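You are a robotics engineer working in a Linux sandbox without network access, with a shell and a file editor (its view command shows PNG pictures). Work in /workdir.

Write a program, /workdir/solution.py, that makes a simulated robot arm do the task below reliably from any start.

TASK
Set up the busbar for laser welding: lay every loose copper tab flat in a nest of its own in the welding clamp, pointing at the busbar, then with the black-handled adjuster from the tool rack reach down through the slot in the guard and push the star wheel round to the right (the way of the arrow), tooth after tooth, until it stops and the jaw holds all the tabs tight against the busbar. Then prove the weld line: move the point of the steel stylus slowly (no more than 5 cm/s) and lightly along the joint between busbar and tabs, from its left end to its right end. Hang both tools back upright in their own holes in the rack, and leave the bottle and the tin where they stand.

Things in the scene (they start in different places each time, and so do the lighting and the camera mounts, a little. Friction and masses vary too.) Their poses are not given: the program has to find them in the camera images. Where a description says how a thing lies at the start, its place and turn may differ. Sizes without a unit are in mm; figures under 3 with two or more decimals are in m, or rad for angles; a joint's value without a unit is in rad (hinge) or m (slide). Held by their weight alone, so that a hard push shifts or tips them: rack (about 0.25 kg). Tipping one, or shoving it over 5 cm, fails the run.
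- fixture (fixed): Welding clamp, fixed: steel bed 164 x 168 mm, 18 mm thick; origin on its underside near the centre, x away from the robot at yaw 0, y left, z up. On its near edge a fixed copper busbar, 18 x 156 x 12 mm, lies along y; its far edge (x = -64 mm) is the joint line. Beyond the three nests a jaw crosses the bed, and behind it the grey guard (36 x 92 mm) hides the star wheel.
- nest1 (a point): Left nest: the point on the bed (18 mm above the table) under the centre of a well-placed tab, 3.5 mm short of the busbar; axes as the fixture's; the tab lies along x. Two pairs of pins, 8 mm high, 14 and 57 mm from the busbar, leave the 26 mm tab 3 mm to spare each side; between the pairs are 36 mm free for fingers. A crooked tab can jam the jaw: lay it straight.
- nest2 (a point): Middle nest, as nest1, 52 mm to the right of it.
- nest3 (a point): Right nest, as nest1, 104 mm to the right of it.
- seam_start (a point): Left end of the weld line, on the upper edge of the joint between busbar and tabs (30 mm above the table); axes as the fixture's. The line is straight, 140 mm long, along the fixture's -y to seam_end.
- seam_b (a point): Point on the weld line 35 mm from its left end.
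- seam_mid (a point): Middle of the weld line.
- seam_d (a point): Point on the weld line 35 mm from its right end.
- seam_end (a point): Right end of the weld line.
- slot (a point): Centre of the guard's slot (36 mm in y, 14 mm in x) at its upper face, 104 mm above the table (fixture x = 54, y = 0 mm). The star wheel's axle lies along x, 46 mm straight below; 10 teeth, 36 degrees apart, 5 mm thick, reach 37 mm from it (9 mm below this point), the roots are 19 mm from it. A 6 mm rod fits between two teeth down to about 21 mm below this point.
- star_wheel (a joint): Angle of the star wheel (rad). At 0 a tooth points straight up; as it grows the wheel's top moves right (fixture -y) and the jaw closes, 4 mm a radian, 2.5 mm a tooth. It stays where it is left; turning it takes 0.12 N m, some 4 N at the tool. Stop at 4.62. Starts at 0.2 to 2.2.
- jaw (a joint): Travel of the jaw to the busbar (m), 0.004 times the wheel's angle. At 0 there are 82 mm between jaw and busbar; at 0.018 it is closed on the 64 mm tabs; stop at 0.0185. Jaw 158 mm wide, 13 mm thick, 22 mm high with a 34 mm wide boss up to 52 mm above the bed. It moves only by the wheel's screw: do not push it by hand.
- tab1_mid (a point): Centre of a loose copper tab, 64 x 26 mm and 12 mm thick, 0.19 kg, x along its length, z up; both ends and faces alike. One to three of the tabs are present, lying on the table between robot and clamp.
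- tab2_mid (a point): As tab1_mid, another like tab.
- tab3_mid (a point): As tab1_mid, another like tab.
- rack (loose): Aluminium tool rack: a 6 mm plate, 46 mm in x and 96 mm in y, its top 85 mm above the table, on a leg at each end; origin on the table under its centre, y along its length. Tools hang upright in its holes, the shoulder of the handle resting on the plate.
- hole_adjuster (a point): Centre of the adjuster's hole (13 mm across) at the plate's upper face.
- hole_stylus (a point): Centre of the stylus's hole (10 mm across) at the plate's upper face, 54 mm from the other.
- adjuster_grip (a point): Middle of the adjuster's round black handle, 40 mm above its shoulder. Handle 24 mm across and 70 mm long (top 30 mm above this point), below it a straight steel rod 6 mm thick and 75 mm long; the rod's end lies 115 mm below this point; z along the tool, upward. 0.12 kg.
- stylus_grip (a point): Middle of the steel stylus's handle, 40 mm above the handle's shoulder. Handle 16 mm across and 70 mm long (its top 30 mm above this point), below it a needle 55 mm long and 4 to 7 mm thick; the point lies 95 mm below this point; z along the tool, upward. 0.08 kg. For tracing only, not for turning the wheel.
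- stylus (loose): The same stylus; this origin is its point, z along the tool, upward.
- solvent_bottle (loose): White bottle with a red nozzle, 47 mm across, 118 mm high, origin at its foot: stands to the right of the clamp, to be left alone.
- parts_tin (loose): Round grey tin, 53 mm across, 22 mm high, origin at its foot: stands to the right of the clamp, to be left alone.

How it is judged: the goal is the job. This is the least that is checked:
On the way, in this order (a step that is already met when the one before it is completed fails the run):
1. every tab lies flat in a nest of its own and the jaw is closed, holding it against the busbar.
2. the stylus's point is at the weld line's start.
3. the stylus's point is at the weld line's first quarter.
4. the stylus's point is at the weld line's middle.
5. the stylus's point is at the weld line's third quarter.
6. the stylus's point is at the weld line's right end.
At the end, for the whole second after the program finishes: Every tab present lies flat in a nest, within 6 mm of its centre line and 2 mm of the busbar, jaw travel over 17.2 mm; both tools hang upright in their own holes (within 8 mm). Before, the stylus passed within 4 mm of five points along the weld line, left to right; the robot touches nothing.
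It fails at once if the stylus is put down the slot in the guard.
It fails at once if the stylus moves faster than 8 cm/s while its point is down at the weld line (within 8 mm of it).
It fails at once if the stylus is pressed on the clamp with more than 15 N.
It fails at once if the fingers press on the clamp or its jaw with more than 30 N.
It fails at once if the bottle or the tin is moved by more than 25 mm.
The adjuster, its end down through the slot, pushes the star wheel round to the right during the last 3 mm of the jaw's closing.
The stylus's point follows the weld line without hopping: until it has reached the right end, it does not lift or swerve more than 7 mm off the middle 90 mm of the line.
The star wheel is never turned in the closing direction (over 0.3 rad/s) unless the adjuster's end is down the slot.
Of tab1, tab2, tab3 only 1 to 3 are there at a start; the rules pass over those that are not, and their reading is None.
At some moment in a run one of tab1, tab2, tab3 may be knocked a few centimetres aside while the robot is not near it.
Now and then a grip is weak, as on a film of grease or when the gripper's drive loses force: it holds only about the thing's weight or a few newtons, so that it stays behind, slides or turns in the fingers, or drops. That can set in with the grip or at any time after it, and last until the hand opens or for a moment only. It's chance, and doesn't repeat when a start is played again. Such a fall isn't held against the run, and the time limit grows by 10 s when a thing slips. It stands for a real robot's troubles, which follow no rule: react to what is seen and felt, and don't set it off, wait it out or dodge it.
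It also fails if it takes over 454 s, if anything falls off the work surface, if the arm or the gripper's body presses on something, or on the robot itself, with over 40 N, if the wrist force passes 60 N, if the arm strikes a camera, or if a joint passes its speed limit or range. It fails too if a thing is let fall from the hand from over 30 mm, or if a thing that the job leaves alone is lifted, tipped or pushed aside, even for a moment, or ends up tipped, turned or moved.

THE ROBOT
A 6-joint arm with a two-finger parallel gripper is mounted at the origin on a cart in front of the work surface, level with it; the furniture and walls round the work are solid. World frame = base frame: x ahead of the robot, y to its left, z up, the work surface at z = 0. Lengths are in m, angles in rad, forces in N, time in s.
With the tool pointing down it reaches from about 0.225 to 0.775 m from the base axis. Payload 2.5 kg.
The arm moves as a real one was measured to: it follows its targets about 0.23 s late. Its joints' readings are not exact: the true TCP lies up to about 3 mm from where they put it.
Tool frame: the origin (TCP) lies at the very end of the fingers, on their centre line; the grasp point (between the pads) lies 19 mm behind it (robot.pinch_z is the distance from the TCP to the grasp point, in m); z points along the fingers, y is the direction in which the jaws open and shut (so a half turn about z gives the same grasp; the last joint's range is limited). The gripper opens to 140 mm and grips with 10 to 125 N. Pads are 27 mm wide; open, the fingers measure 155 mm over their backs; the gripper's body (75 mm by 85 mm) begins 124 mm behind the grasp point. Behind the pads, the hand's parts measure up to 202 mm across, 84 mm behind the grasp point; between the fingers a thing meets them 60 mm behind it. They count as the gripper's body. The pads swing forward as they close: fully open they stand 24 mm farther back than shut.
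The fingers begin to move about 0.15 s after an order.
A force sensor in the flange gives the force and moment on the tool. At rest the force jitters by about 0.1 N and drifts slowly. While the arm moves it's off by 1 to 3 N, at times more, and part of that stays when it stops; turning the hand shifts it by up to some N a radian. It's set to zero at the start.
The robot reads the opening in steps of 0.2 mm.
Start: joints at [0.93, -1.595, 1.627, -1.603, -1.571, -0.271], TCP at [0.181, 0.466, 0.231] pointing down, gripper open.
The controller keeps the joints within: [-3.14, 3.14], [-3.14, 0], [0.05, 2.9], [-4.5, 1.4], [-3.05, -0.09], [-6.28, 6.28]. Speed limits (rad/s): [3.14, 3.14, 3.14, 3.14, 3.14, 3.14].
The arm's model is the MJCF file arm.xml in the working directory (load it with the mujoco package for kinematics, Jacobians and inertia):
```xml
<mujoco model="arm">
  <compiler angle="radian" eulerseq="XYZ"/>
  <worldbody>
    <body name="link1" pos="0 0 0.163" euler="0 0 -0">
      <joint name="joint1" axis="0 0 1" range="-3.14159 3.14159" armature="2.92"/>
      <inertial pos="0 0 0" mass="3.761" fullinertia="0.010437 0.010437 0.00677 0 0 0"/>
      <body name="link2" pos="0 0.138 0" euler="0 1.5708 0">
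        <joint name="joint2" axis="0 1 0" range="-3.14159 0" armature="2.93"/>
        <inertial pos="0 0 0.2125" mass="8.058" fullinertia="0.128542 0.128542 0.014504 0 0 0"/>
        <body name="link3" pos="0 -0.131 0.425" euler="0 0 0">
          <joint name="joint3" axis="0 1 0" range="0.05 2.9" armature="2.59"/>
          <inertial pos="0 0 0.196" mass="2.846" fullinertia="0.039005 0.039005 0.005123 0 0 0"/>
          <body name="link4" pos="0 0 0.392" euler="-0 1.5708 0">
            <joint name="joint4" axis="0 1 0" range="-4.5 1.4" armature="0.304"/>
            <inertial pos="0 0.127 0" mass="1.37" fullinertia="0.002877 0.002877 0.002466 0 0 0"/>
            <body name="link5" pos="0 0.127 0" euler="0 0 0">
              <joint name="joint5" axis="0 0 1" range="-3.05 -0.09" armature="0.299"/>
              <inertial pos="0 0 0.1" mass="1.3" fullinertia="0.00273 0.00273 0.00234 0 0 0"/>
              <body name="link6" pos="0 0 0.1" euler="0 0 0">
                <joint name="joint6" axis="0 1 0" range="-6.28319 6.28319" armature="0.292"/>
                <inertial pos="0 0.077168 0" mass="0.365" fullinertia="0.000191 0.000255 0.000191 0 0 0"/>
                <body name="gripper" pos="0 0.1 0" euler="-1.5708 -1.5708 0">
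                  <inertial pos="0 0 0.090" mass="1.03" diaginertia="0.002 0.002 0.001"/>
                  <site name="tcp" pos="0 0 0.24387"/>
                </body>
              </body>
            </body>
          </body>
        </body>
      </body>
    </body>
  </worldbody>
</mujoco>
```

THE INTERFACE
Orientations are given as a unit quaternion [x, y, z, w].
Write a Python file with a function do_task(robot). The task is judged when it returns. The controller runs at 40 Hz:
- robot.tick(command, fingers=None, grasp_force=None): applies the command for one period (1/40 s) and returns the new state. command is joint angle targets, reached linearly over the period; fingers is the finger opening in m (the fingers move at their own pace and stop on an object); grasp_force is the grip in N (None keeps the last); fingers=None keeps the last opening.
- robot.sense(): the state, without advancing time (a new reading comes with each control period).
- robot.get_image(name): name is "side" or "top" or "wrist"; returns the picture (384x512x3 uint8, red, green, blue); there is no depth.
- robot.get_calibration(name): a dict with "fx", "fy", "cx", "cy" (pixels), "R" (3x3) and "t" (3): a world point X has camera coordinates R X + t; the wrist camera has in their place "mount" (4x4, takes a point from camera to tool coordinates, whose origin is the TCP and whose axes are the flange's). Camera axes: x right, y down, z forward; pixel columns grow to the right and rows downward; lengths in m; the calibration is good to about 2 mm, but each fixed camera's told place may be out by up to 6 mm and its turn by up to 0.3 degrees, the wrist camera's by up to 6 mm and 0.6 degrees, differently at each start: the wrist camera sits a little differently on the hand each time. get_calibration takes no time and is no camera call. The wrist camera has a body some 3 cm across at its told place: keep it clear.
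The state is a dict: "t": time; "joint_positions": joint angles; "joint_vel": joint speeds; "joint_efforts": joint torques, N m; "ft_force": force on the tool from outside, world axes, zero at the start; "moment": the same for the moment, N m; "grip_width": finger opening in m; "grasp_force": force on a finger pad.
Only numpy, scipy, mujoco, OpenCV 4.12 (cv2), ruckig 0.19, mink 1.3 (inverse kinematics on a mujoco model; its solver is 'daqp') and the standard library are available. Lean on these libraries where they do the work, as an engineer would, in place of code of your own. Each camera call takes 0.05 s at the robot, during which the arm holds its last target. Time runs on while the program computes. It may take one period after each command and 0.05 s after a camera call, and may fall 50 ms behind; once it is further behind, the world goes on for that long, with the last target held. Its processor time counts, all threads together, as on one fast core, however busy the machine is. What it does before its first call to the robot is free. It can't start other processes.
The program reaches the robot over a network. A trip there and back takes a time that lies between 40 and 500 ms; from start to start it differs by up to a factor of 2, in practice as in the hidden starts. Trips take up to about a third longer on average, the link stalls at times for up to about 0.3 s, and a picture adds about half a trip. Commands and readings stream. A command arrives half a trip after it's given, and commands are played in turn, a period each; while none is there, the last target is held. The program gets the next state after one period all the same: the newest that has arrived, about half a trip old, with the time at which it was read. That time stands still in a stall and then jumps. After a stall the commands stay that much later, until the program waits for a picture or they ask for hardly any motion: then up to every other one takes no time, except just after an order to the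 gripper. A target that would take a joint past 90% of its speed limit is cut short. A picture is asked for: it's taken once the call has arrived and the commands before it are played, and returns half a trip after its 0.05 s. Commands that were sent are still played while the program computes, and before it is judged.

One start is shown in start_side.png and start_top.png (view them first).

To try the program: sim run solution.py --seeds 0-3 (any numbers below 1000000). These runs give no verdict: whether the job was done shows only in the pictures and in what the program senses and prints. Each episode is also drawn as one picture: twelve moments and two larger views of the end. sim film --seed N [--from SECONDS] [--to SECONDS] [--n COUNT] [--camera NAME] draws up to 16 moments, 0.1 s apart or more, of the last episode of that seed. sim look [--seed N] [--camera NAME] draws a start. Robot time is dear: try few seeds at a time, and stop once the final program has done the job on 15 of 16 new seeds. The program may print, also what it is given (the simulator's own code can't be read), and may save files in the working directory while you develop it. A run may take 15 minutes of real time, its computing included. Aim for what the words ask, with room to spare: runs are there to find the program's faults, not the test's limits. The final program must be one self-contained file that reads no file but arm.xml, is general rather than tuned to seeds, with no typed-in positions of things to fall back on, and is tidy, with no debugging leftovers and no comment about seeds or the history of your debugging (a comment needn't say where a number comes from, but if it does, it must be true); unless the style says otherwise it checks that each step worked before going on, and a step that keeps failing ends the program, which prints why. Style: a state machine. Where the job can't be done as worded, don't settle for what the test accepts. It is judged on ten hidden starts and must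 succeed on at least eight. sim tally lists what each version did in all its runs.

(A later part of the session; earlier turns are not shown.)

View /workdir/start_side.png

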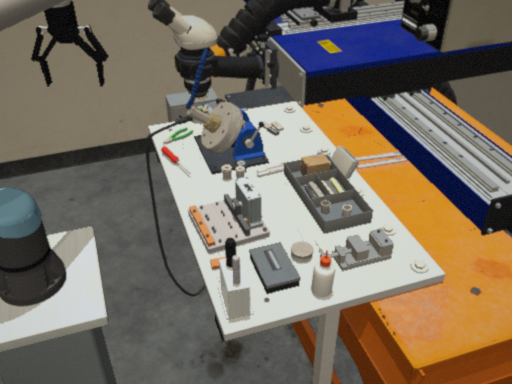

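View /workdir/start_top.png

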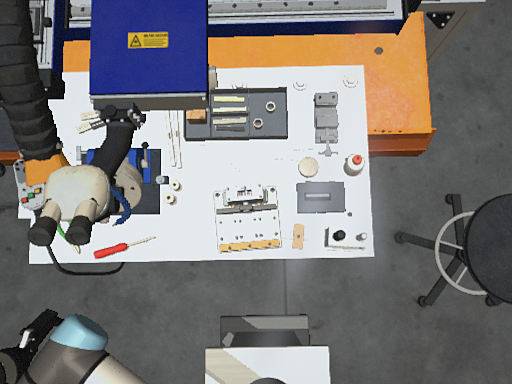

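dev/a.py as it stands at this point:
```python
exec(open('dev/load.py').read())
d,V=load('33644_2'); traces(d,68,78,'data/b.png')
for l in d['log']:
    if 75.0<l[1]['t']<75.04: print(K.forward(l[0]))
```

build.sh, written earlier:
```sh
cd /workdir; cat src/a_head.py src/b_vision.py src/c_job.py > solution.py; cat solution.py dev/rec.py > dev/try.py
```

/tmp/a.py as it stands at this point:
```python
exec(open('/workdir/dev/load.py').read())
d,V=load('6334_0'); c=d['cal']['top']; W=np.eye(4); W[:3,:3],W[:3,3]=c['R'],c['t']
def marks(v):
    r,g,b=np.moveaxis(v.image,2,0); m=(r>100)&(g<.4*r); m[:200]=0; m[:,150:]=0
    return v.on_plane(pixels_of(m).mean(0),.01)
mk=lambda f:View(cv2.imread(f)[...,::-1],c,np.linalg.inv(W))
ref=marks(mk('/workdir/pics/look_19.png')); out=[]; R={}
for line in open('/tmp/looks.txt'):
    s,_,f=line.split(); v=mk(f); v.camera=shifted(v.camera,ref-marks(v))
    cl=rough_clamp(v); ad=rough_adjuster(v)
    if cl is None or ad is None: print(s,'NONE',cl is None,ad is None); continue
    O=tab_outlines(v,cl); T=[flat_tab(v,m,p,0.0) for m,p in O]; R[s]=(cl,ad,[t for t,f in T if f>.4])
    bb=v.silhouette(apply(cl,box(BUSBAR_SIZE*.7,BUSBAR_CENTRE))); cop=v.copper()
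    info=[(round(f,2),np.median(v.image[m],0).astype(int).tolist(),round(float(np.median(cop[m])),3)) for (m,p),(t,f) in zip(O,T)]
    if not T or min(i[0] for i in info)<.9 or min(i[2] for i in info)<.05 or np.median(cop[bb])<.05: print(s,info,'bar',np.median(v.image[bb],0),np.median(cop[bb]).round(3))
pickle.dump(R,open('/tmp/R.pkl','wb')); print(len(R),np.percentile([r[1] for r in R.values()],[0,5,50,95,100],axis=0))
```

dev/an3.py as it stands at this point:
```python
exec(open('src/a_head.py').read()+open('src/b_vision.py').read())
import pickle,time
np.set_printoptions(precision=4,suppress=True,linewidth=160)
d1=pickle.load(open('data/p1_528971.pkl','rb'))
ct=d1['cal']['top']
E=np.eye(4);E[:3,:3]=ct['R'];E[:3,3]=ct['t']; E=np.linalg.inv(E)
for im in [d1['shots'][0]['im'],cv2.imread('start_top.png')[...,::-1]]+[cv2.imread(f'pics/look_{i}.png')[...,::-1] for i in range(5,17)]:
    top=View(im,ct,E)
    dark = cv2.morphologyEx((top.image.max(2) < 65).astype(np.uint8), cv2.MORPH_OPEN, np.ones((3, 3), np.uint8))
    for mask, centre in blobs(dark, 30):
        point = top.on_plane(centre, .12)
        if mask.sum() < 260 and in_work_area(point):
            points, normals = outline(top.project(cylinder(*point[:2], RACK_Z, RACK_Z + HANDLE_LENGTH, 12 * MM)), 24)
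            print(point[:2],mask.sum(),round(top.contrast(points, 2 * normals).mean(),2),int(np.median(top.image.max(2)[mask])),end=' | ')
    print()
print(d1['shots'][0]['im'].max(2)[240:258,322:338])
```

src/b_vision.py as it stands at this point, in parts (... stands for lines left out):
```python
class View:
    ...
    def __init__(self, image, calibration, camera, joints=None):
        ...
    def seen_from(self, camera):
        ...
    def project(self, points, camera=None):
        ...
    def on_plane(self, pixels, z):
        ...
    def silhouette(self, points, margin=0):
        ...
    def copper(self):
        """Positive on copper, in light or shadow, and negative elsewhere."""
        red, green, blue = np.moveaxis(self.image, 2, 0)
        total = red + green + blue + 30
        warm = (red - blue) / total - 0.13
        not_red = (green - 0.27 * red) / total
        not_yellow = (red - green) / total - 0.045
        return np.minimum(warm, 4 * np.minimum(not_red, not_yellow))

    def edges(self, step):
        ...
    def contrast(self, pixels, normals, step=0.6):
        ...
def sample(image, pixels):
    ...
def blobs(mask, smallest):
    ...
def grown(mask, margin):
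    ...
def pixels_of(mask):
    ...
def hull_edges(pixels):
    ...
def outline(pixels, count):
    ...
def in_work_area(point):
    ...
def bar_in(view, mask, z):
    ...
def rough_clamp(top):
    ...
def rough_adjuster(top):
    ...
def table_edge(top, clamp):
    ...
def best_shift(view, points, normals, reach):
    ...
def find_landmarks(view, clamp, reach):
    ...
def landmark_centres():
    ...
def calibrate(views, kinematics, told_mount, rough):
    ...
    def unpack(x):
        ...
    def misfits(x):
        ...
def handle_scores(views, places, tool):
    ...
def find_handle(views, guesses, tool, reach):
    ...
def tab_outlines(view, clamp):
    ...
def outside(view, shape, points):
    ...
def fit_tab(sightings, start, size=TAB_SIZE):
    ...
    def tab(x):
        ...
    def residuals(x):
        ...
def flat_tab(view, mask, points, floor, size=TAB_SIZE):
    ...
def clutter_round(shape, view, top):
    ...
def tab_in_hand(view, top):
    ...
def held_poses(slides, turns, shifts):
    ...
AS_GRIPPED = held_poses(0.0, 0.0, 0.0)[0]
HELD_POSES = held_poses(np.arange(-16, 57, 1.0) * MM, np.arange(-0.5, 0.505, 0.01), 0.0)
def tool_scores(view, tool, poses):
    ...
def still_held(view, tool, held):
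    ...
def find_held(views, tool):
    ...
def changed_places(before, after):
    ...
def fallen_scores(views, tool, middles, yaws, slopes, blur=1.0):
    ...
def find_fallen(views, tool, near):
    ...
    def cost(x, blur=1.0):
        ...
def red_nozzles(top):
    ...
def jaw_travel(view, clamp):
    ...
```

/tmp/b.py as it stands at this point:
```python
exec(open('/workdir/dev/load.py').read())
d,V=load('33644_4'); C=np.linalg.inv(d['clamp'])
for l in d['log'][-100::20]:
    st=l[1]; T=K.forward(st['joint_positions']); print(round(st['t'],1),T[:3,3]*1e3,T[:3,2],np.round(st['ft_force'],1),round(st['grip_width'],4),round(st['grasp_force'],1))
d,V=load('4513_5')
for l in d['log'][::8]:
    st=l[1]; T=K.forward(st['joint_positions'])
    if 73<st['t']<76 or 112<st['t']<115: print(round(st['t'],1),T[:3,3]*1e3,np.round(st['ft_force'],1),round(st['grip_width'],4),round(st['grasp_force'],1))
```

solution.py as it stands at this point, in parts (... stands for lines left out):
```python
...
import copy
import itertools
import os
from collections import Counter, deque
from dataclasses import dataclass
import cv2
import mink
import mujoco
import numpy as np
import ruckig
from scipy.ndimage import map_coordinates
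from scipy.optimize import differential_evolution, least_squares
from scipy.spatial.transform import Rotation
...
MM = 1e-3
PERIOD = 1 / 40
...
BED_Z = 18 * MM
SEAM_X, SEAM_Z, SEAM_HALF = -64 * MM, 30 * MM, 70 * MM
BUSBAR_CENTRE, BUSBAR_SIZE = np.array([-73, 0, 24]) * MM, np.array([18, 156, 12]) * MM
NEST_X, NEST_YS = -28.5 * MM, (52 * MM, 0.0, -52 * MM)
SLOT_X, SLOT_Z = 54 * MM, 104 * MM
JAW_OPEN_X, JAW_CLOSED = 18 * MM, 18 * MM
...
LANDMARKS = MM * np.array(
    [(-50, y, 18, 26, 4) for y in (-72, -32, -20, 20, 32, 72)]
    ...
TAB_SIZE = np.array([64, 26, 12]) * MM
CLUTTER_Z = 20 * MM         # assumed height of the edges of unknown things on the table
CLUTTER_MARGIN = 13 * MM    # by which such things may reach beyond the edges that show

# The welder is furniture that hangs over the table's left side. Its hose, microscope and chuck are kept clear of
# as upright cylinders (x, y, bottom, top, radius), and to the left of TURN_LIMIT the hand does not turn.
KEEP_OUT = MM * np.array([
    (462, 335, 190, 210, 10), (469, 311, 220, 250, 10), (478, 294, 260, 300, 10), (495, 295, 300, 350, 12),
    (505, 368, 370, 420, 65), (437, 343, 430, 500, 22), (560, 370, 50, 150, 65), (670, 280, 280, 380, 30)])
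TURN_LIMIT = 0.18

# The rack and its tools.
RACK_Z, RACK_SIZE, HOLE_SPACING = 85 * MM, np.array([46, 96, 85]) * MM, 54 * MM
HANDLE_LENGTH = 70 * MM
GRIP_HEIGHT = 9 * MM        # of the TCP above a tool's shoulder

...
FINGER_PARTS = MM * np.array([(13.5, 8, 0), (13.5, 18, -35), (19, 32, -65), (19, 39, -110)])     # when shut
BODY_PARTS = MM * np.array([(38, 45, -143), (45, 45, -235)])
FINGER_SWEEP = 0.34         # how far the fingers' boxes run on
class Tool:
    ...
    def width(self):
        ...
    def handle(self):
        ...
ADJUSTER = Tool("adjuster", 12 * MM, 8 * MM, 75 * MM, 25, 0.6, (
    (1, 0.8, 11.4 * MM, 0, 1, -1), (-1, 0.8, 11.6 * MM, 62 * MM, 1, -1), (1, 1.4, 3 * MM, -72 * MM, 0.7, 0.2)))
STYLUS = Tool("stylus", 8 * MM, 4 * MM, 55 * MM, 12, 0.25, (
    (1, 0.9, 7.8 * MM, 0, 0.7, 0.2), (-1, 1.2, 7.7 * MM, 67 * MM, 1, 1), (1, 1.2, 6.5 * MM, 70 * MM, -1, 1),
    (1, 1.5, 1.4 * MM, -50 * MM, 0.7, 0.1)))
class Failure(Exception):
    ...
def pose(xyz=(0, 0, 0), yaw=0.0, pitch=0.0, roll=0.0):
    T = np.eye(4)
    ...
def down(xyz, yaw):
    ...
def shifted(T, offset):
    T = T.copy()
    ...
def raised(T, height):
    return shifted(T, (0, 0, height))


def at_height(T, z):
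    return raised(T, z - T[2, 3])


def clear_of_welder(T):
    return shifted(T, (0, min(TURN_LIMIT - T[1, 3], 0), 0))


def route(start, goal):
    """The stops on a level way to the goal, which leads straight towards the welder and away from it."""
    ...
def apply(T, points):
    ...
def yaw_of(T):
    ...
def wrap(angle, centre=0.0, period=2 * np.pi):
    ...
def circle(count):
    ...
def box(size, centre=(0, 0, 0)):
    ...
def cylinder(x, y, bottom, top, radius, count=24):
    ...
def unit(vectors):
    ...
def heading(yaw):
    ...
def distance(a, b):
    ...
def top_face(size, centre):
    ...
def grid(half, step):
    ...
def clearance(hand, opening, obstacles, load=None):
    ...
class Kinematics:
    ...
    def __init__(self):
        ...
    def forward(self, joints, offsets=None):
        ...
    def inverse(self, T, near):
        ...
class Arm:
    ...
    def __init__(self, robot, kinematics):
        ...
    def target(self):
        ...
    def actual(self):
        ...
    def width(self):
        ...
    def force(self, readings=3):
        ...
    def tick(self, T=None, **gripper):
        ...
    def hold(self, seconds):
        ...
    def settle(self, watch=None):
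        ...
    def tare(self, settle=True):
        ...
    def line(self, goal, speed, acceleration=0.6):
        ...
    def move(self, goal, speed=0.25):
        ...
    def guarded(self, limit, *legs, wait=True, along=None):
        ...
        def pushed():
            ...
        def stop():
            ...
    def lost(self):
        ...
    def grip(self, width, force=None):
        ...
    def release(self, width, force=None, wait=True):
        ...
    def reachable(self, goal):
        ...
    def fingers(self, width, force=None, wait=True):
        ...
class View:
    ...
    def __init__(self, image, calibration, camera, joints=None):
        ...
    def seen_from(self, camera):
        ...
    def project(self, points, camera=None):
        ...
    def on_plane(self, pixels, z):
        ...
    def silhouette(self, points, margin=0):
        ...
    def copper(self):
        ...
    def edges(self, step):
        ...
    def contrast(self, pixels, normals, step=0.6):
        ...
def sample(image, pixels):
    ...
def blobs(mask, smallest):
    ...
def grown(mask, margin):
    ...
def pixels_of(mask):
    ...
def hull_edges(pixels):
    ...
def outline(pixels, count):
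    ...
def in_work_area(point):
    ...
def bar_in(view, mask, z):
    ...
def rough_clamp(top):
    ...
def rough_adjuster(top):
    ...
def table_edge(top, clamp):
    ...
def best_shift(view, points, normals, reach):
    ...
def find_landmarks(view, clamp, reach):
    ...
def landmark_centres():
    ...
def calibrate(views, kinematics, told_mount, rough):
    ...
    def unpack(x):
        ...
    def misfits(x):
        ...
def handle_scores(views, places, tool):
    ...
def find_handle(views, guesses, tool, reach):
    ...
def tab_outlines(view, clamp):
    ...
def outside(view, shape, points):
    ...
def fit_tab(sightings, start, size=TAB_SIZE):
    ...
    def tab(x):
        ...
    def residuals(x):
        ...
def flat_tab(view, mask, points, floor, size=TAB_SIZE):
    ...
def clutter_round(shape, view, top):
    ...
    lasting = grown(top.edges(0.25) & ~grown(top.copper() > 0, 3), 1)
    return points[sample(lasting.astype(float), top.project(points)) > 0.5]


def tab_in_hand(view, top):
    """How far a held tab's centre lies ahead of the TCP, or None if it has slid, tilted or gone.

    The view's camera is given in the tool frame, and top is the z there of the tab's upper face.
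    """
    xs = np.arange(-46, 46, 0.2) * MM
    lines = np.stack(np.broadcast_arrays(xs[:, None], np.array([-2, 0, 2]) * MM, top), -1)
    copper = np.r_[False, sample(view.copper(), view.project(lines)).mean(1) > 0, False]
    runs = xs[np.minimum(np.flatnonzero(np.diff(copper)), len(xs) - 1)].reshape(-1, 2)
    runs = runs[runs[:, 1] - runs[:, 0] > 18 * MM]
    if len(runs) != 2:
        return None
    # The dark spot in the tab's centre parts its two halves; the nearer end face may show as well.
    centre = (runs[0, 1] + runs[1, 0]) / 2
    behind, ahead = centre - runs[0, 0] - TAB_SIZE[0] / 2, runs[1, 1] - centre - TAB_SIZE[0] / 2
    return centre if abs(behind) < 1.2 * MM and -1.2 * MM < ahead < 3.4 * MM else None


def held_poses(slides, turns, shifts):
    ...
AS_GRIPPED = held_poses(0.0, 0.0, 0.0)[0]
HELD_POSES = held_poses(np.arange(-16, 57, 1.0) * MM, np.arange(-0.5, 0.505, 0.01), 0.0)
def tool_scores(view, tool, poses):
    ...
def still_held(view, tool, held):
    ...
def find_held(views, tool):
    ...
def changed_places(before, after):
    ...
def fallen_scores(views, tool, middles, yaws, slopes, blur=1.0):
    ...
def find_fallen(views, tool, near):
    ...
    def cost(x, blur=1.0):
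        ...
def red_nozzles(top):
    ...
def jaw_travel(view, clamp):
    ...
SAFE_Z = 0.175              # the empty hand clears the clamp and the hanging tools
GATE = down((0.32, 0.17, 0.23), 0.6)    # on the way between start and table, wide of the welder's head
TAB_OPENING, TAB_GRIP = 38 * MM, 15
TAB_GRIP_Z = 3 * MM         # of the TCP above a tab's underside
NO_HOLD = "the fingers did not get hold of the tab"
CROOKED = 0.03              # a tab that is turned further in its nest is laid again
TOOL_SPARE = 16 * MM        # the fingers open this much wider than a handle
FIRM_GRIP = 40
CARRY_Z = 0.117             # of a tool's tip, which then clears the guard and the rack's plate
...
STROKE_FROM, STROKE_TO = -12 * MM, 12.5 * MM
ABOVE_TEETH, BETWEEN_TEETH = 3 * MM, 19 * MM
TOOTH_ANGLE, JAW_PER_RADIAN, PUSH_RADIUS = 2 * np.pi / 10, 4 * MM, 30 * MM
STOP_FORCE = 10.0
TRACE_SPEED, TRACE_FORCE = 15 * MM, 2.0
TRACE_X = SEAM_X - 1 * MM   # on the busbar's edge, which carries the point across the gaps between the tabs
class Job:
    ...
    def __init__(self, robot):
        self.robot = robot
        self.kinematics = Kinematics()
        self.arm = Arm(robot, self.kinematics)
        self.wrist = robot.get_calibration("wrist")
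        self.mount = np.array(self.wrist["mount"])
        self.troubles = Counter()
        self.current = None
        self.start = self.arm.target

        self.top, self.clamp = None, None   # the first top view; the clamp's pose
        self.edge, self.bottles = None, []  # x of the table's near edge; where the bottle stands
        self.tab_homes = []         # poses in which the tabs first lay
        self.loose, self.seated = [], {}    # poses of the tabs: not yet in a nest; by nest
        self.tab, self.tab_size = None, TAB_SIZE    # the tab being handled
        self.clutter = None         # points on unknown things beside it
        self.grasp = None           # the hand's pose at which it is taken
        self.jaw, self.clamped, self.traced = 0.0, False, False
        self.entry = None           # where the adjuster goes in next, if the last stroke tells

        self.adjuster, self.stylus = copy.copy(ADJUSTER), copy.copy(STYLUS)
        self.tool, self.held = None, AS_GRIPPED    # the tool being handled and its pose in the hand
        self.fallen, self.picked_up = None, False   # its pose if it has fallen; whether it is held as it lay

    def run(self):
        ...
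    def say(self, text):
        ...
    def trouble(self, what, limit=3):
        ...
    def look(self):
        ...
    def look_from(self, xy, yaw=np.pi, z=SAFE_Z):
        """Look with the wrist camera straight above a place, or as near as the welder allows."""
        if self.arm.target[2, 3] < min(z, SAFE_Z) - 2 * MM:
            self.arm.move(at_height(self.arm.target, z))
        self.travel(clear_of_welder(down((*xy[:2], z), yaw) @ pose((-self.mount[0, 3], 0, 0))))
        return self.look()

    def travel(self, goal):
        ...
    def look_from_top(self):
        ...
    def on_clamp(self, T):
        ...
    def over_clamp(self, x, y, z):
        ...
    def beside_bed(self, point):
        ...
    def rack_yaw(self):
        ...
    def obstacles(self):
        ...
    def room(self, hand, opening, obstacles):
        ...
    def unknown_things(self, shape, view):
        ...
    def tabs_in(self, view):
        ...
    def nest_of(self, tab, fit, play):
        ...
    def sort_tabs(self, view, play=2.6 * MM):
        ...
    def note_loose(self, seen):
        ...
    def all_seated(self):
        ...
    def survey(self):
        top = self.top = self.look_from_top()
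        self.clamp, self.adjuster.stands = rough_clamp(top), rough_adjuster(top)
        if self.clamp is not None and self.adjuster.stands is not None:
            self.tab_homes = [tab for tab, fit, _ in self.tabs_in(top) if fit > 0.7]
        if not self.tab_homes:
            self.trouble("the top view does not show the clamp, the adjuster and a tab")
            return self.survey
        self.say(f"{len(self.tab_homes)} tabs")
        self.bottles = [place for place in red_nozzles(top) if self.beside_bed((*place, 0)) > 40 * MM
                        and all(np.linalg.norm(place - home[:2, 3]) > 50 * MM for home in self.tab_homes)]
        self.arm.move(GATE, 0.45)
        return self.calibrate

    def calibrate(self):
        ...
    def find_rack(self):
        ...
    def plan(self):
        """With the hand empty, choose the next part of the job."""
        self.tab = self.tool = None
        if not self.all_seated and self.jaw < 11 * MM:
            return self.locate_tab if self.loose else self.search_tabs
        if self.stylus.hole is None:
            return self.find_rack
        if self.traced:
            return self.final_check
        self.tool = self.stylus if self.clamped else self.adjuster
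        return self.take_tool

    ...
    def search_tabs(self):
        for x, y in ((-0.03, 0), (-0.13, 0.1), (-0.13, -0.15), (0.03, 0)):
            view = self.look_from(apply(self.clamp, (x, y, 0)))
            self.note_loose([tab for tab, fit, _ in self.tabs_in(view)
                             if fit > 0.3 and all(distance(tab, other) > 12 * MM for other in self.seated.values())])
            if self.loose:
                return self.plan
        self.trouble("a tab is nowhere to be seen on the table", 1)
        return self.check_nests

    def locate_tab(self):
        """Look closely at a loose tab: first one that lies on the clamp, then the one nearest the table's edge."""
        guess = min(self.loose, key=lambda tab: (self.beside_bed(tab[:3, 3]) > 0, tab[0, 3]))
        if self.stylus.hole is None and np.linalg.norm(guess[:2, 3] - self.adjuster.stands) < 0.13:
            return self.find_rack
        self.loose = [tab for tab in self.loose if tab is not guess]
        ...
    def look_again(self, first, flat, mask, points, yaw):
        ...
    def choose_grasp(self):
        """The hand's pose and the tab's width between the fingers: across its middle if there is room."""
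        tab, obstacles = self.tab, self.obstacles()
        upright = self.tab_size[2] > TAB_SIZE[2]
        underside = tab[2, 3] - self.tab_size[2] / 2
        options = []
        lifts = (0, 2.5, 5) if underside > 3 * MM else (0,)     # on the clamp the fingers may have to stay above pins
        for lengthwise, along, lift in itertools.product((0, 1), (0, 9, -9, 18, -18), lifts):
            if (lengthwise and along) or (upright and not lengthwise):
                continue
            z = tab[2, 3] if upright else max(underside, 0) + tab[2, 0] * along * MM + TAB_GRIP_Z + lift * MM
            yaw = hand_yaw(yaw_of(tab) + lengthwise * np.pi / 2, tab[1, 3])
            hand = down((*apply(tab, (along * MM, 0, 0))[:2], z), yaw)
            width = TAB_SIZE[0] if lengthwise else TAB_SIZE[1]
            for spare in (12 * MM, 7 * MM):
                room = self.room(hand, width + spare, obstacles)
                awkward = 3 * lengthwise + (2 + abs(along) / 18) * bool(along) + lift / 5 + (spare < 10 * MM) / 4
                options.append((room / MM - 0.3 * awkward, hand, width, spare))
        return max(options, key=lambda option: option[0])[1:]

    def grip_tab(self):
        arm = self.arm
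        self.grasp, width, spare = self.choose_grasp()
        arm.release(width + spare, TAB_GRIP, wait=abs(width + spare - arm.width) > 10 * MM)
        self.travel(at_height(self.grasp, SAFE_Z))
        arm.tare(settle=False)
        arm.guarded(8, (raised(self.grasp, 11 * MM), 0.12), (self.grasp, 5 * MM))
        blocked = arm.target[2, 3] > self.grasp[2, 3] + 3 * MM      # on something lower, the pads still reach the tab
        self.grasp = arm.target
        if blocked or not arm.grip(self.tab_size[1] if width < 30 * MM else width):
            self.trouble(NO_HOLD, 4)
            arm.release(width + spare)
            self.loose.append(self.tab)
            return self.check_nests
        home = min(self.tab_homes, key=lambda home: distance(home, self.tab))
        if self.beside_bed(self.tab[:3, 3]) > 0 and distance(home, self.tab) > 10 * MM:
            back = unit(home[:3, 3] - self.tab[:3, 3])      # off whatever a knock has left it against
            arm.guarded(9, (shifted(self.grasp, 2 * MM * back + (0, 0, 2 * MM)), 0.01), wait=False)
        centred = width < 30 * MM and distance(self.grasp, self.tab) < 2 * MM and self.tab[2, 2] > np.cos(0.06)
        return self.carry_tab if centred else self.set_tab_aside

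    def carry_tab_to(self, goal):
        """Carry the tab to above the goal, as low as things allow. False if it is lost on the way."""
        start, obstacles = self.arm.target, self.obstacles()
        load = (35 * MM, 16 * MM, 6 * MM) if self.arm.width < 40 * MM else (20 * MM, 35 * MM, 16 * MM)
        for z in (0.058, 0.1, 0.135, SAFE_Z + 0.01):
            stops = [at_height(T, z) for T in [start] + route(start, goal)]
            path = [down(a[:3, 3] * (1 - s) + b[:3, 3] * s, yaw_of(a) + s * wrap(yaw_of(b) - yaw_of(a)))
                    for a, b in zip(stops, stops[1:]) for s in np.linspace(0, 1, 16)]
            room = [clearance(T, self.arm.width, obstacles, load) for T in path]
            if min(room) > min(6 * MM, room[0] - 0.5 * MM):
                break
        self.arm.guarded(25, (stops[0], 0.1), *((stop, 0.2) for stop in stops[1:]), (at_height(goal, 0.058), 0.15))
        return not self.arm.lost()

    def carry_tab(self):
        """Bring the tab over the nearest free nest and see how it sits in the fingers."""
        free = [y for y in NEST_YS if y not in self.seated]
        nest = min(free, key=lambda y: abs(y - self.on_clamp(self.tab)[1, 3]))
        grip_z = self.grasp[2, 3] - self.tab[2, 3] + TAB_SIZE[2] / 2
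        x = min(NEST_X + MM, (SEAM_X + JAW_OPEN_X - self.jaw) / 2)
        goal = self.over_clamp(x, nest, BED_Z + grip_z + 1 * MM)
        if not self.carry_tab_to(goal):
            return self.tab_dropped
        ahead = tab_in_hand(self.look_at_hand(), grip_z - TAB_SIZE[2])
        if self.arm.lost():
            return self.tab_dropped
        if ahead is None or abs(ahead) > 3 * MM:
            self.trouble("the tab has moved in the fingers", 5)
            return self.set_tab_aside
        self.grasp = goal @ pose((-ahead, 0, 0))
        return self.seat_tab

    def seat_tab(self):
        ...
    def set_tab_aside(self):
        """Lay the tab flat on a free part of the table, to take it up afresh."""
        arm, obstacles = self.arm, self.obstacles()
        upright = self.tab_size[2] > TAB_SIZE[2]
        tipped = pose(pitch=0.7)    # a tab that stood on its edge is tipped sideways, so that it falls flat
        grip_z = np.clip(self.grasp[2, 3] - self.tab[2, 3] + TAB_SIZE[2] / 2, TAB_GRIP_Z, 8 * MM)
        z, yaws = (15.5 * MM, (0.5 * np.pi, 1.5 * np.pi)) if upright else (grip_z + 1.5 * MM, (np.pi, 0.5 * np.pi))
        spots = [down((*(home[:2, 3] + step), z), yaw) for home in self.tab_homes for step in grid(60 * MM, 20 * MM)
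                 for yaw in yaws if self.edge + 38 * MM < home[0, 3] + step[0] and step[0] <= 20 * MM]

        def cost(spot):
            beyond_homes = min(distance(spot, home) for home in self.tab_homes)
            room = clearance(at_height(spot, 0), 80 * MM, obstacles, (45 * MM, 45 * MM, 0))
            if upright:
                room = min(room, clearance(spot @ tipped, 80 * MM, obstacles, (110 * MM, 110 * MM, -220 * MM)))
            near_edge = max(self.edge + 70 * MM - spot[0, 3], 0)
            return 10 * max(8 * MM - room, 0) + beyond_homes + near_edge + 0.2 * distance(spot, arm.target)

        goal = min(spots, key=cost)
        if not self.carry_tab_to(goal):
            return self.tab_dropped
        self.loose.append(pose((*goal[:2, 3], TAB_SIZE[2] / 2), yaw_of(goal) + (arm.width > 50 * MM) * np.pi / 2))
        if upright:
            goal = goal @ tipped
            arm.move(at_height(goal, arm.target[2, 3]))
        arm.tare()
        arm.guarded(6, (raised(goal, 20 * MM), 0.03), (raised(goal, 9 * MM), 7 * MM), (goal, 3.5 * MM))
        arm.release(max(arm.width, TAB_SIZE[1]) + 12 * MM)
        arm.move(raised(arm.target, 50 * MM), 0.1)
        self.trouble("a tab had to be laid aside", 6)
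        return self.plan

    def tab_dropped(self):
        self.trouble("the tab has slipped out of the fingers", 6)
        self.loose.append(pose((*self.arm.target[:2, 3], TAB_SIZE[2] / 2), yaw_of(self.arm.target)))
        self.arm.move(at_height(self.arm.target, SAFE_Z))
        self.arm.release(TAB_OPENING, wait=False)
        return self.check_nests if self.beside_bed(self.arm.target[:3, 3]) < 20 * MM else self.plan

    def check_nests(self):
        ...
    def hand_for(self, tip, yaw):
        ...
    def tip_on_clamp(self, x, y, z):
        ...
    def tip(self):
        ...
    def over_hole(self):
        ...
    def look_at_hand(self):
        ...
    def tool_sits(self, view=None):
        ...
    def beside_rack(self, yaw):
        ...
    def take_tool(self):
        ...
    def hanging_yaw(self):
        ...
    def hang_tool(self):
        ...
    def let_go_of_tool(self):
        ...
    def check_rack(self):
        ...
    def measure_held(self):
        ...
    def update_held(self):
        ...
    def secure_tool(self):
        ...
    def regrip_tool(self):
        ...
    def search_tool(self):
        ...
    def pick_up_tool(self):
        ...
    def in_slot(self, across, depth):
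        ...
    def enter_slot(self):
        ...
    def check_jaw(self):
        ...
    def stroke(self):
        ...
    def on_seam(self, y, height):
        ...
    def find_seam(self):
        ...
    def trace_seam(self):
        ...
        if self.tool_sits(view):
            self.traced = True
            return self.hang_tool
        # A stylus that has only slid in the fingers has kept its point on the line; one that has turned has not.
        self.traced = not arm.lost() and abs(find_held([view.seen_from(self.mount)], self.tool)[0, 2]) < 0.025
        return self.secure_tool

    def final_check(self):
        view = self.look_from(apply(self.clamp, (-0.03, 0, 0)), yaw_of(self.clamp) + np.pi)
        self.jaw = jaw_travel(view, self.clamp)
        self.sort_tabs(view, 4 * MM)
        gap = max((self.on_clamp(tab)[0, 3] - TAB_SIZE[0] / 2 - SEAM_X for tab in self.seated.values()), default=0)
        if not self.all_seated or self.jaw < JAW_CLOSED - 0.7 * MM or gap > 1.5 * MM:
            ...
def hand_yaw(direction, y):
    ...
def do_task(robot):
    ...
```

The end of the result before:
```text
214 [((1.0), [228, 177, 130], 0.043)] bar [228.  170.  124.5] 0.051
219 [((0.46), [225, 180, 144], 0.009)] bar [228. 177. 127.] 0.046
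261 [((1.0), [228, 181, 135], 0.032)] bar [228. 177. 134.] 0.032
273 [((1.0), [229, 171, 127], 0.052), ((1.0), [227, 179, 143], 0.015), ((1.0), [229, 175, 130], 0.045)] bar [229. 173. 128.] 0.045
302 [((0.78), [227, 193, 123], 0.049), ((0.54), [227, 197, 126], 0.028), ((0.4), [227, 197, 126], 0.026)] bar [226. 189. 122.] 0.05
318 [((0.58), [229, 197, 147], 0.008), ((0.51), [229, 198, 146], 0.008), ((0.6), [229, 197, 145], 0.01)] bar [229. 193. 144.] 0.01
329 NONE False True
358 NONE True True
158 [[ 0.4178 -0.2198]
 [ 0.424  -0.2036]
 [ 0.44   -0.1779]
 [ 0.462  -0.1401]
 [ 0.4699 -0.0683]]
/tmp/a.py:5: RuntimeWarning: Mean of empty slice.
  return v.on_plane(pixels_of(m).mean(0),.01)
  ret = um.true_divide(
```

```bash
cd /workdir && cat > /tmp/c.py <<'E'
import cv2,numpy as np
F={l.split()[0]:l.split()[2] for l in open('/tmp/looks.txt')}
o=[];R=[]
for s,f in F.items():
    im=cv2.imread(f)[...,::-1].astype(float); reg=im[215:250,120:330].reshape(-1,3); br=reg[reg.sum(1)>np.percentile(reg.sum(1),70)]; t=np.median(br,0)
    R.append((round((t[0]-t[2])/(t.sum()+30),3),round((t[0]-t[1])/(t.sum()+30),3),s,t.tolist(),np.percentile(im[...,0],99.5)))
R.sort(); print(*R[:3],*R[-6:],sep='\n'); print(np.percentile([r[4] for r in R],[0,5,25,50,75,100]))
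for s in '329 358 302 318 273 219'.split():
    im=cv2.resize(cv2.imread(F[s])[130:270,60:380],None,fx=2,fy=2,interpolation=cv2.INTER_CUBIC); cv2.putText(im,s,(5,20),0,.7,(0,0,255),2); o.append(im)
cv2.imwrite('/tmp/s.png',np.vstack([np.hstack(o[i:i+3]) for i in range(0,6,3)]))
E
python3 /tmp/c.py
```

View /tmp/s.png

```text
(np.float64(-0.018), np.float64(-0.01), '320', [227.0, 234.0, 240.0], np.float64(237.0))
(np.float64(-0.015), np.float64(-0.008), '322', [221.0, 227.0, 232.0], np.float64(229.0))
(np.float64(-0.014), np.float64(-0.007), '315', [224.0, 229.0, 234.0], np.float64(233.0))
(np.float64(0.025), np.float64(0.008), '354', [235.0, 229.0, 217.0], np.float64(243.0))
(np.float64(0.025), np.float64(0.01), '220', [238.0, 231.0, 220.0], np.float64(246.0))
(np.float64(0.027), np.float64(0.006), '241', [234.0, 230.0, 215.0], np.float64(242.0))
(np.float64(0.029), np.float64(0.008), '229', [238.0, 232.0, 217.0], np.float64(245.0))
(np.float64(0.029), np.float64(0.01), '296', [228.0, 221.0, 208.0], np.float64(234.0))
(np.float64(0.031), np.float64(0.01), '333', [239.0, 232.0, 217.0], np.float64(245.0))
[223.   231.95 237.   239.   242.   246.  ]
```

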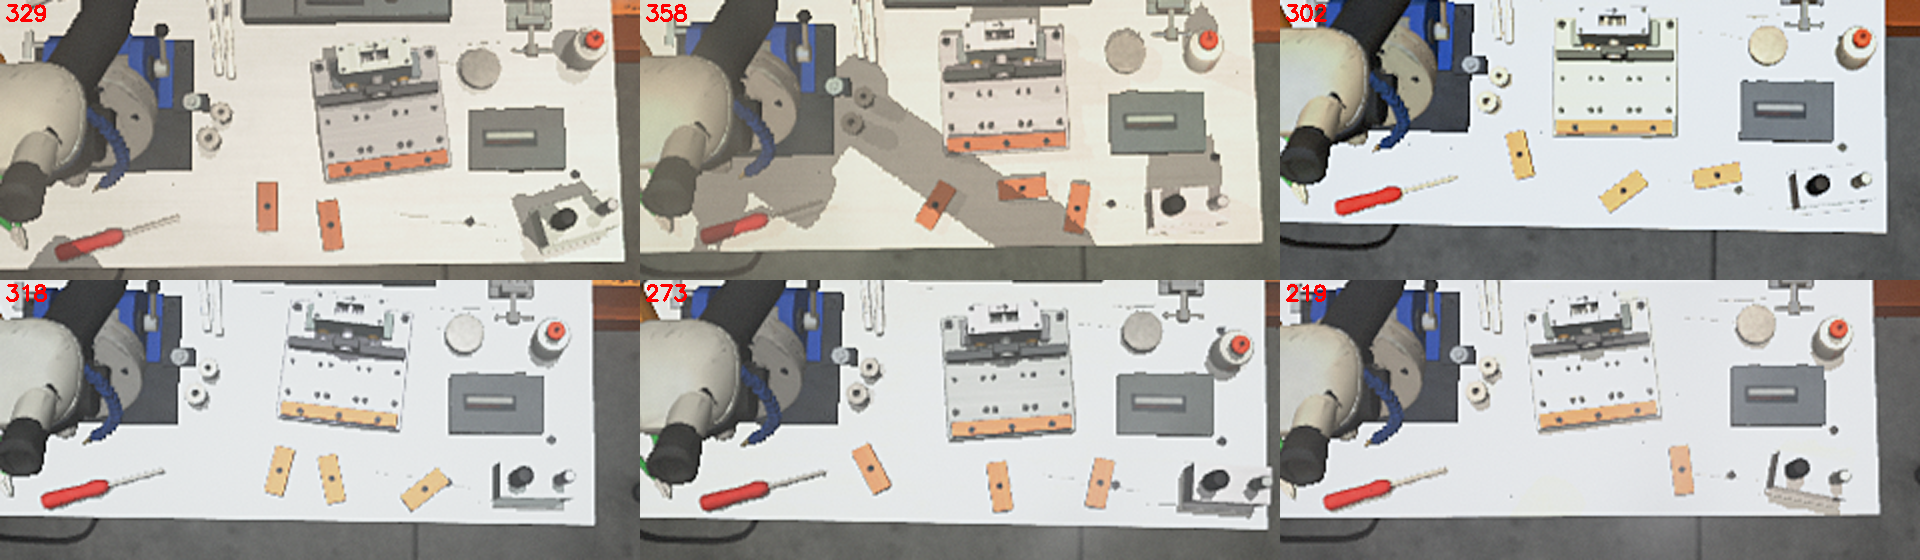

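```bash
cd /workdir && python3 - <<'E'
exec(open('/tmp/sub.py').read())
sub('src/b_vision.py',[
('''"""Positive on copper, in light or shadow, and negative elsewhere."""''','''"""Positive on copper, in light or shadow, and negative elsewhere; in glare it is paler and yellower."""'''),
("""        warm = (red - blue) / total - 0.13
""","""        glare = np.clip((red / np.percentile(red[::4, ::4], 99) - 0.85) / 0.1, 0, 1)
        warm = (red - blue) / total - 0.13 + 0.05 * glare
"""),
("(red - green) / total - 0.045\n","(red - green) / total - 0.045 + 0.03 * glare\n"),
])
E
sh dev/build.sh; sed -i 's/m=(r>100)&(g<.4\*r); m\[:200\]=0/m=(r>100)\&(g<.55*r)\&(np.abs(g-b)<14); m[:225]=0; m[:,125:]=0/' /tmp/a.py; python3 /tmp/a.py | sed 's/np.float64//g'
cat > /tmp/b.py <<'E'
exec(open('/workdir/dev/load.py').read())
import os
for key in ('6334_0','24630_6','4513_1','23970_4','1588_0','589_0','21176_1','14246_2','33644_0'):
    d,V=load(key); j=job(d); print(key,np.percentile([np.percentile(v.image[...,0],99) for v in V],[0,50,100]))
    print('   ',[[round(float(f),2) for t,f,_ in j.tabs_in(v)] for v in V if v.state in('locate_tab','check_nests','final_check')])
    print('   ',[tab_in_hand(v.seen_from(d['mount']),-.009) for v in V if v.state=='carry_tab'])
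E
python3 /tmp/b.py | sed 's/np.float64//g'
```

```text
160 [[ 0.4181 -0.2129]
 [ 0.4242 -0.2016]
 [ 0.4401 -0.1759]
 [ 0.4616 -0.1391]
 [ 0.4714 -0.0678]]
6334_0 [174. 210. 243.]
    [[1.0, 1.0, 1.0], [1.0, 1.0, 1.0], [1.0, 1.0, 1.0], [1.0, 0.97, 0.73], [0.96, 1.0, 1.0]]
    [(-0.00019999999999934914)]
24630_6 [193.  215.5 245. ]
    [[1.0, 0.97], [0.88, 0.87, 1.0], [1.0, 1.0], [0.86, 1.0, 1.0], [1.0, 0.54], [0.59, 1.0, 1.0], [0.41, 1.0, 1.0], [0.57, 1.0, 1.0], [0.6, 1.0, 1.0], [0.34, 0.41, 0.7], [0.62, 0.43], [0.85, 1.0, 1.0], [1.0, 0.75, 1.0], [1.0, 1.0, 1.0]]
    [(0.0004000000000006596), (0.00030000000000065825), (0.00010000000000065512), (0.0017000000000006777)]
4513_1 [139. 204. 236.]
    [[1.0], [1.0], [1.0]]
    [None]
23970_4 [190. 237. 249.]
    [[1.0], [1.0], [1.0], [1.0], [1.0], [1.0], [1.0], [1.0], [1.0]]
    [(-9.999999999934757e-05)]
1588_0 [186. 227. 244.]
    [[1.0, 0.83], [1.0, 1.0, 1.0], [1.0, 0.86], [1.0, 1.0, 1.0], [1.0, 1.0, 1.0], [1.0, 1.0, 1.0], [1.0, 1.0, 1.0], [1.0, 1.0, 1.0], [1.0, 1.0, 1.0]]
    [(0.00030000000000065825), (0.0008000000000006652), (0.0017000000000006777)]
589_0 [175. 206. 243.]
    [[1.0, 1.0, 1.0], [0.43, 1.0, 1.0], [1.0, 1.0, 1.0], [1.0, 1.0], [1.0, 1.0, 1.0], [1.0, 0.49, 0.66], [1.0, 1.0, 1.0], [1.0, 1.0, 1.0]]
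    [(0.00030000000000065825), (0.0018000000000006793), (0.00030000000000065825)]
21176_1 [174. 201. 242.]
    [[0.52, 1.0, 0.72], [0.99, 1.0, 1.0], [1.0, 1.0], [1.0, 1.0, 1.0], [1.0, 1.0], [1.0, 1.0, 1.0], [1.0, 1.0, 1.0], [1.0, 1.0, 1.0], [1.0, 1.0, 1.0]]
    [(0.00020000000000065668), (0.0005000000000006607), (6.535570695742621e-16)]
14246_2 [171. 196. 247.]
    [[1.0, 1.0, 1.0], [1.0, 1.0, 1.0], [0.56, 1.0], [1.0, 1.0, 1.0]]
    [(0.0006000000000006621)]
33644_0 [160. 191. 243.]
    [[1.0], [1.0], [1.0]]
    [(0.00020000000000065668)]
```

```bash
cd /workdir && python3 - <<'E'
exec(open('/tmp/sub.py').read())
sub('src/a_head.py',[
("""    (462, 335, 190, 210, 10), (469, 311, 220, 250, 10), (478, 294, 260, 300, 10), (495, 295, 300, 350, 12),
    (505, 368, 370, 420, 65), (437, 343, 430, 500, 22), (560, 370, 50, 150, 65), (670, 280, 280, 380, 30)])
""","""    (462, 335, 190, 210, 20), (469, 311, 220, 250, 20), (478, 294, 260, 300, 20), (495, 295, 300, 350, 22),
    (505, 368, 370, 420, 75), (437, 343, 430, 500, 32), (560, 370, 50, 150, 75), (670, 280, 280, 380, 40)])
"""),
("""def clear_of_welder(T):""","""def backed(T, z):
    \"\"\"The hand drawn back along its own axis until it is at height z.\"\"\"
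    return shifted(T, T[:3, 2] * (z - T[2, 3]) / T[2, 2])


def clear_of_welder(T):"""),
])
sub('src/b_vision.py',[
("""    The view's camera is given in the tool frame, and top is the z there of the tab's upper face.
""","""    The view's camera is given in the frame of an upright hand, and top is the z there of the tab's upper face.
"""),
("""    return centre if abs(behind) < 1.2 * MM and -1.2 * MM < ahead < 3.4 * MM else None
""","""    face = TAB_SIZE[2] * (view.camera[0, 3] - TAB_SIZE[0] / 2) / (top - view.camera[2, 3])
    return centre if abs(behind) < 1.2 * MM and -1.2 * MM < ahead < face + 1.2 * MM else None
"""),
])
sub('src/c_job.py',[
("for tab, fit, _ in self.tabs_in(top) if fit > 0.7]","for tab, fit, _ in self.tabs_in(top) if fit > 0.4]"),
("""        self.grasp = None           # the hand's pose at which it is taken
""","""        self.grasp, self.lean = None, pose()    # the hand's pose at which it is taken, and its lean in that
"""),
("""            self.arm.move(at_height(self.arm.target, z))
        self.travel""","""            self.arm.move(backed(self.arm.target, z))
        self.travel"""),
('''        """The hand's pose and the tab's width between the fingers: across its middle if there is room."""
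''','''        """The hand's pose, its lean, the tab's width between the fingers and how much wider they open.

        If there is room the tab is taken across its middle with the hand upright.
        """
'''),
("""        for lengthwise, along, lift in itertools.product((0, 1), (0, 9, -9, 18, -18), lifts):
""","""        leans = (0, 0.2, 0.35) if tab[1, 3] > TURN_LIMIT and not upright else (0,)      # away from the welder
        for lengthwise, along, lift, lean in itertools.product((0, 1), (0, 9, -9, 18, -18), lifts, leans):
"""),
("""            z = tab[2, 3] if upright else max(underside, 0) + tab[2, 0] * along * MM + TAB_GRIP_Z + lift * MM
""","""            above = max(TAB_GRIP_Z, 1.5 * MM + FINGER_PARTS[0, 0] * np.sin(lean)) + lift * MM
            z = tab[2, 3] if upright else max(underside, 0) + tab[2, 0] * along * MM + above
"""),
("(along * MM, 0, 0))[:2], z), yaw)\n","(along * MM, 0, 0))[:2], z), yaw) @ pose(pitch=-lean)\n"),
("""                awkward = 3 * lengthwise + (2 + abs(along) / 18) * bool(along) + lift / 5 + (spare < 10 * MM) / 4
                options.append((room / MM - 0.3 * awkward, hand, width, spare))
""","""                awkward = 3 * lengthwise + (2 + abs(along) / 18) * bool(along) + lift / 5 + 3 * lean
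                awkward += (spare < 10 * MM) / 4
                options.append((room / MM - 0.3 * awkward, hand, pose(pitch=-lean), width, spare))
"""),
("self.grasp, width, spare = self.choose_grasp()","self.grasp, self.lean, width, spare = self.choose_grasp()"),
("self.travel(at_height(self.grasp, SAFE_Z))","self.travel(backed(self.grasp, SAFE_Z))"),
("(raised(self.grasp, 11 * MM), 0.12)","(backed(self.grasp, self.grasp[2, 3] + 11 * MM), 0.12)"),
("""        for z in (0.058, 0.1, 0.135, SAFE_Z + 0.01):
            stops = [at_height(T, z) for T in [start] + route(start, goal)]
            path = [down(a[:3, 3] * (1 - s) + b[:3, 3] * s, yaw_of(a) + s * wrap(yaw_of(b) - yaw_of(a)))
""","""        load = np.add(load, (0, 0, load[0] * self.lean[2, 0]))
        for z in (0.058, 0.1, 0.135, SAFE_Z + 0.01):
            stops = [backed(start, z)] + route(backed(start, z), at_height(goal, z))
            path = [down(a[:3, 3] * (1 - s) + b[:3, 3] * s, yaw_of(a) + s * wrap(yaw_of(b) - yaw_of(a))) @ self.lean
"""),
("""        if not self.carry_tab_to(goal):
            return self.tab_dropped
        ahead = tab_in_hand(self.look_at_hand(), grip_z - TAB_SIZE[2])
""","""        if not self.carry_tab_to(goal @ self.lean):
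            return self.tab_dropped
        ahead = tab_in_hand(self.look().seen_from(self.lean @ self.mount), grip_z - TAB_SIZE[2])
"""),
("goal @ pose((-ahead, 0, 0))\n","goal @ pose((-ahead, 0, 0)) @ self.lean\n"),
("""        z, yaws = (15.5 * MM, (0.5 * np.pi, 1.5 * np.pi)) if upright else (grip_z + 1.5 * MM, (np.pi, 0.5 * np.pi))
        spots = [down((*(home[:2, 3] + step), z), yaw) for home in self.tab_homes for step in grid(60 * MM, 20 * MM)
                 for yaw in yaws if self.edge + 38 * MM < home[0, 3] + step[0] and step[0] <= 20 * MM]
""","""        z, half_turns = (15.5 * MM, (0.5, 1.5)) if upright else (grip_z + 1.5 * MM, (1, 0.5))
        spots = [down((*(home[:2, 3] + step), z), half * np.pi) for home in self.tab_homes
                 for step in grid(60 * MM, 20 * MM) if self.edge + 38 * MM < home[0, 3] + step[0] and step[0] <= 20 * MM
                 for half in half_turns]
        # A hand that leans, or stands near the welder, keeps its camera towards the robot.
        spots = [spot for spot in spots if upright or spot[0, 0] < -0.5 or (spot[1, 3] < 0.1 and not self.lean[2, 0])]
"""),
("        goal = min(spots, key=cost)\n","        goal = min(spots, key=cost) @ self.lean\n"),
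("        self.arm.move(at_height(self.arm.target, SAFE_Z))\n        self.arm.release(TAB_OPENING","        self.arm.move(backed(self.arm.target, SAFE_Z))\n        self.arm.release(TAB_OPENING"),
])
E
sh dev/build.sh; awk 'length>120' solution.py
cat > /tmp/b.py <<'E'
exec(open('/workdir/dev/load.py').read())
d,V=load('6334_0'); j=job(d); R=pickle.load(open('/tmp/R.pkl','rb')); j.clutter=[]; j.bottles=[]; j.jaw=.005
C=Counter()
for s,(cl,ad,T) in R.items():
    j.clamp=cl; j.adjuster.stands=j.adjuster.hole=ad; j.stylus.hole=j.stylus.stands=ad+(0,-.054)
    for t in T:
        j.tab=t; j.loose=[u for u in T if u is not t]; t0=time.process_time(); h,lean,w,sp=j.choose_grasp(); dt=time.process_time()-t0
        room=clearance(h,w+sp,j.obstacles()); kind=(round(lean[2,0],2),w>.03,distance(h,t)>.002); C[kind]+=1
        if room<.0012 or kind[1] or kind[2] or kind[0]>.3: print(s,t[:2,3].round(3),round(yaw_of(h)%6.283,1),kind,sp,'room %.1f'%(room*1e3),'%.2fs'%dt)
print(C)
E
python3 /tmp/b.py | sed 's/np.float64//g; s/np.True_/T/g; s/np.False_/F/g'
```

```text
253 [0.47  0.233] 3.1 ((0.34), F, F) 0.012 room 25.4 0.09s
262 [0.455 0.244] 5.6 ((0.34), F, F) 0.012 room 33.8 0.09s
263 [0.439 0.243] 5.7 ((0.34), F, F) 0.012 room 22.4 0.09s
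285 [ 0.445 -0.091] 2.9 ((0.0), F, F) 0.007 room 0.8 0.03s
286 [0.431 0.272] 5.3 ((0.34), F, F) 0.012 room 14.2 0.09s
346 [0.438 0.264] 5.5 ((0.34), F, F) 0.012 room 15.7 0.09s
Counter({((0.0), F, F): 284, ((0.2), F, F): 28, ((0.34), F, F): 5})
```

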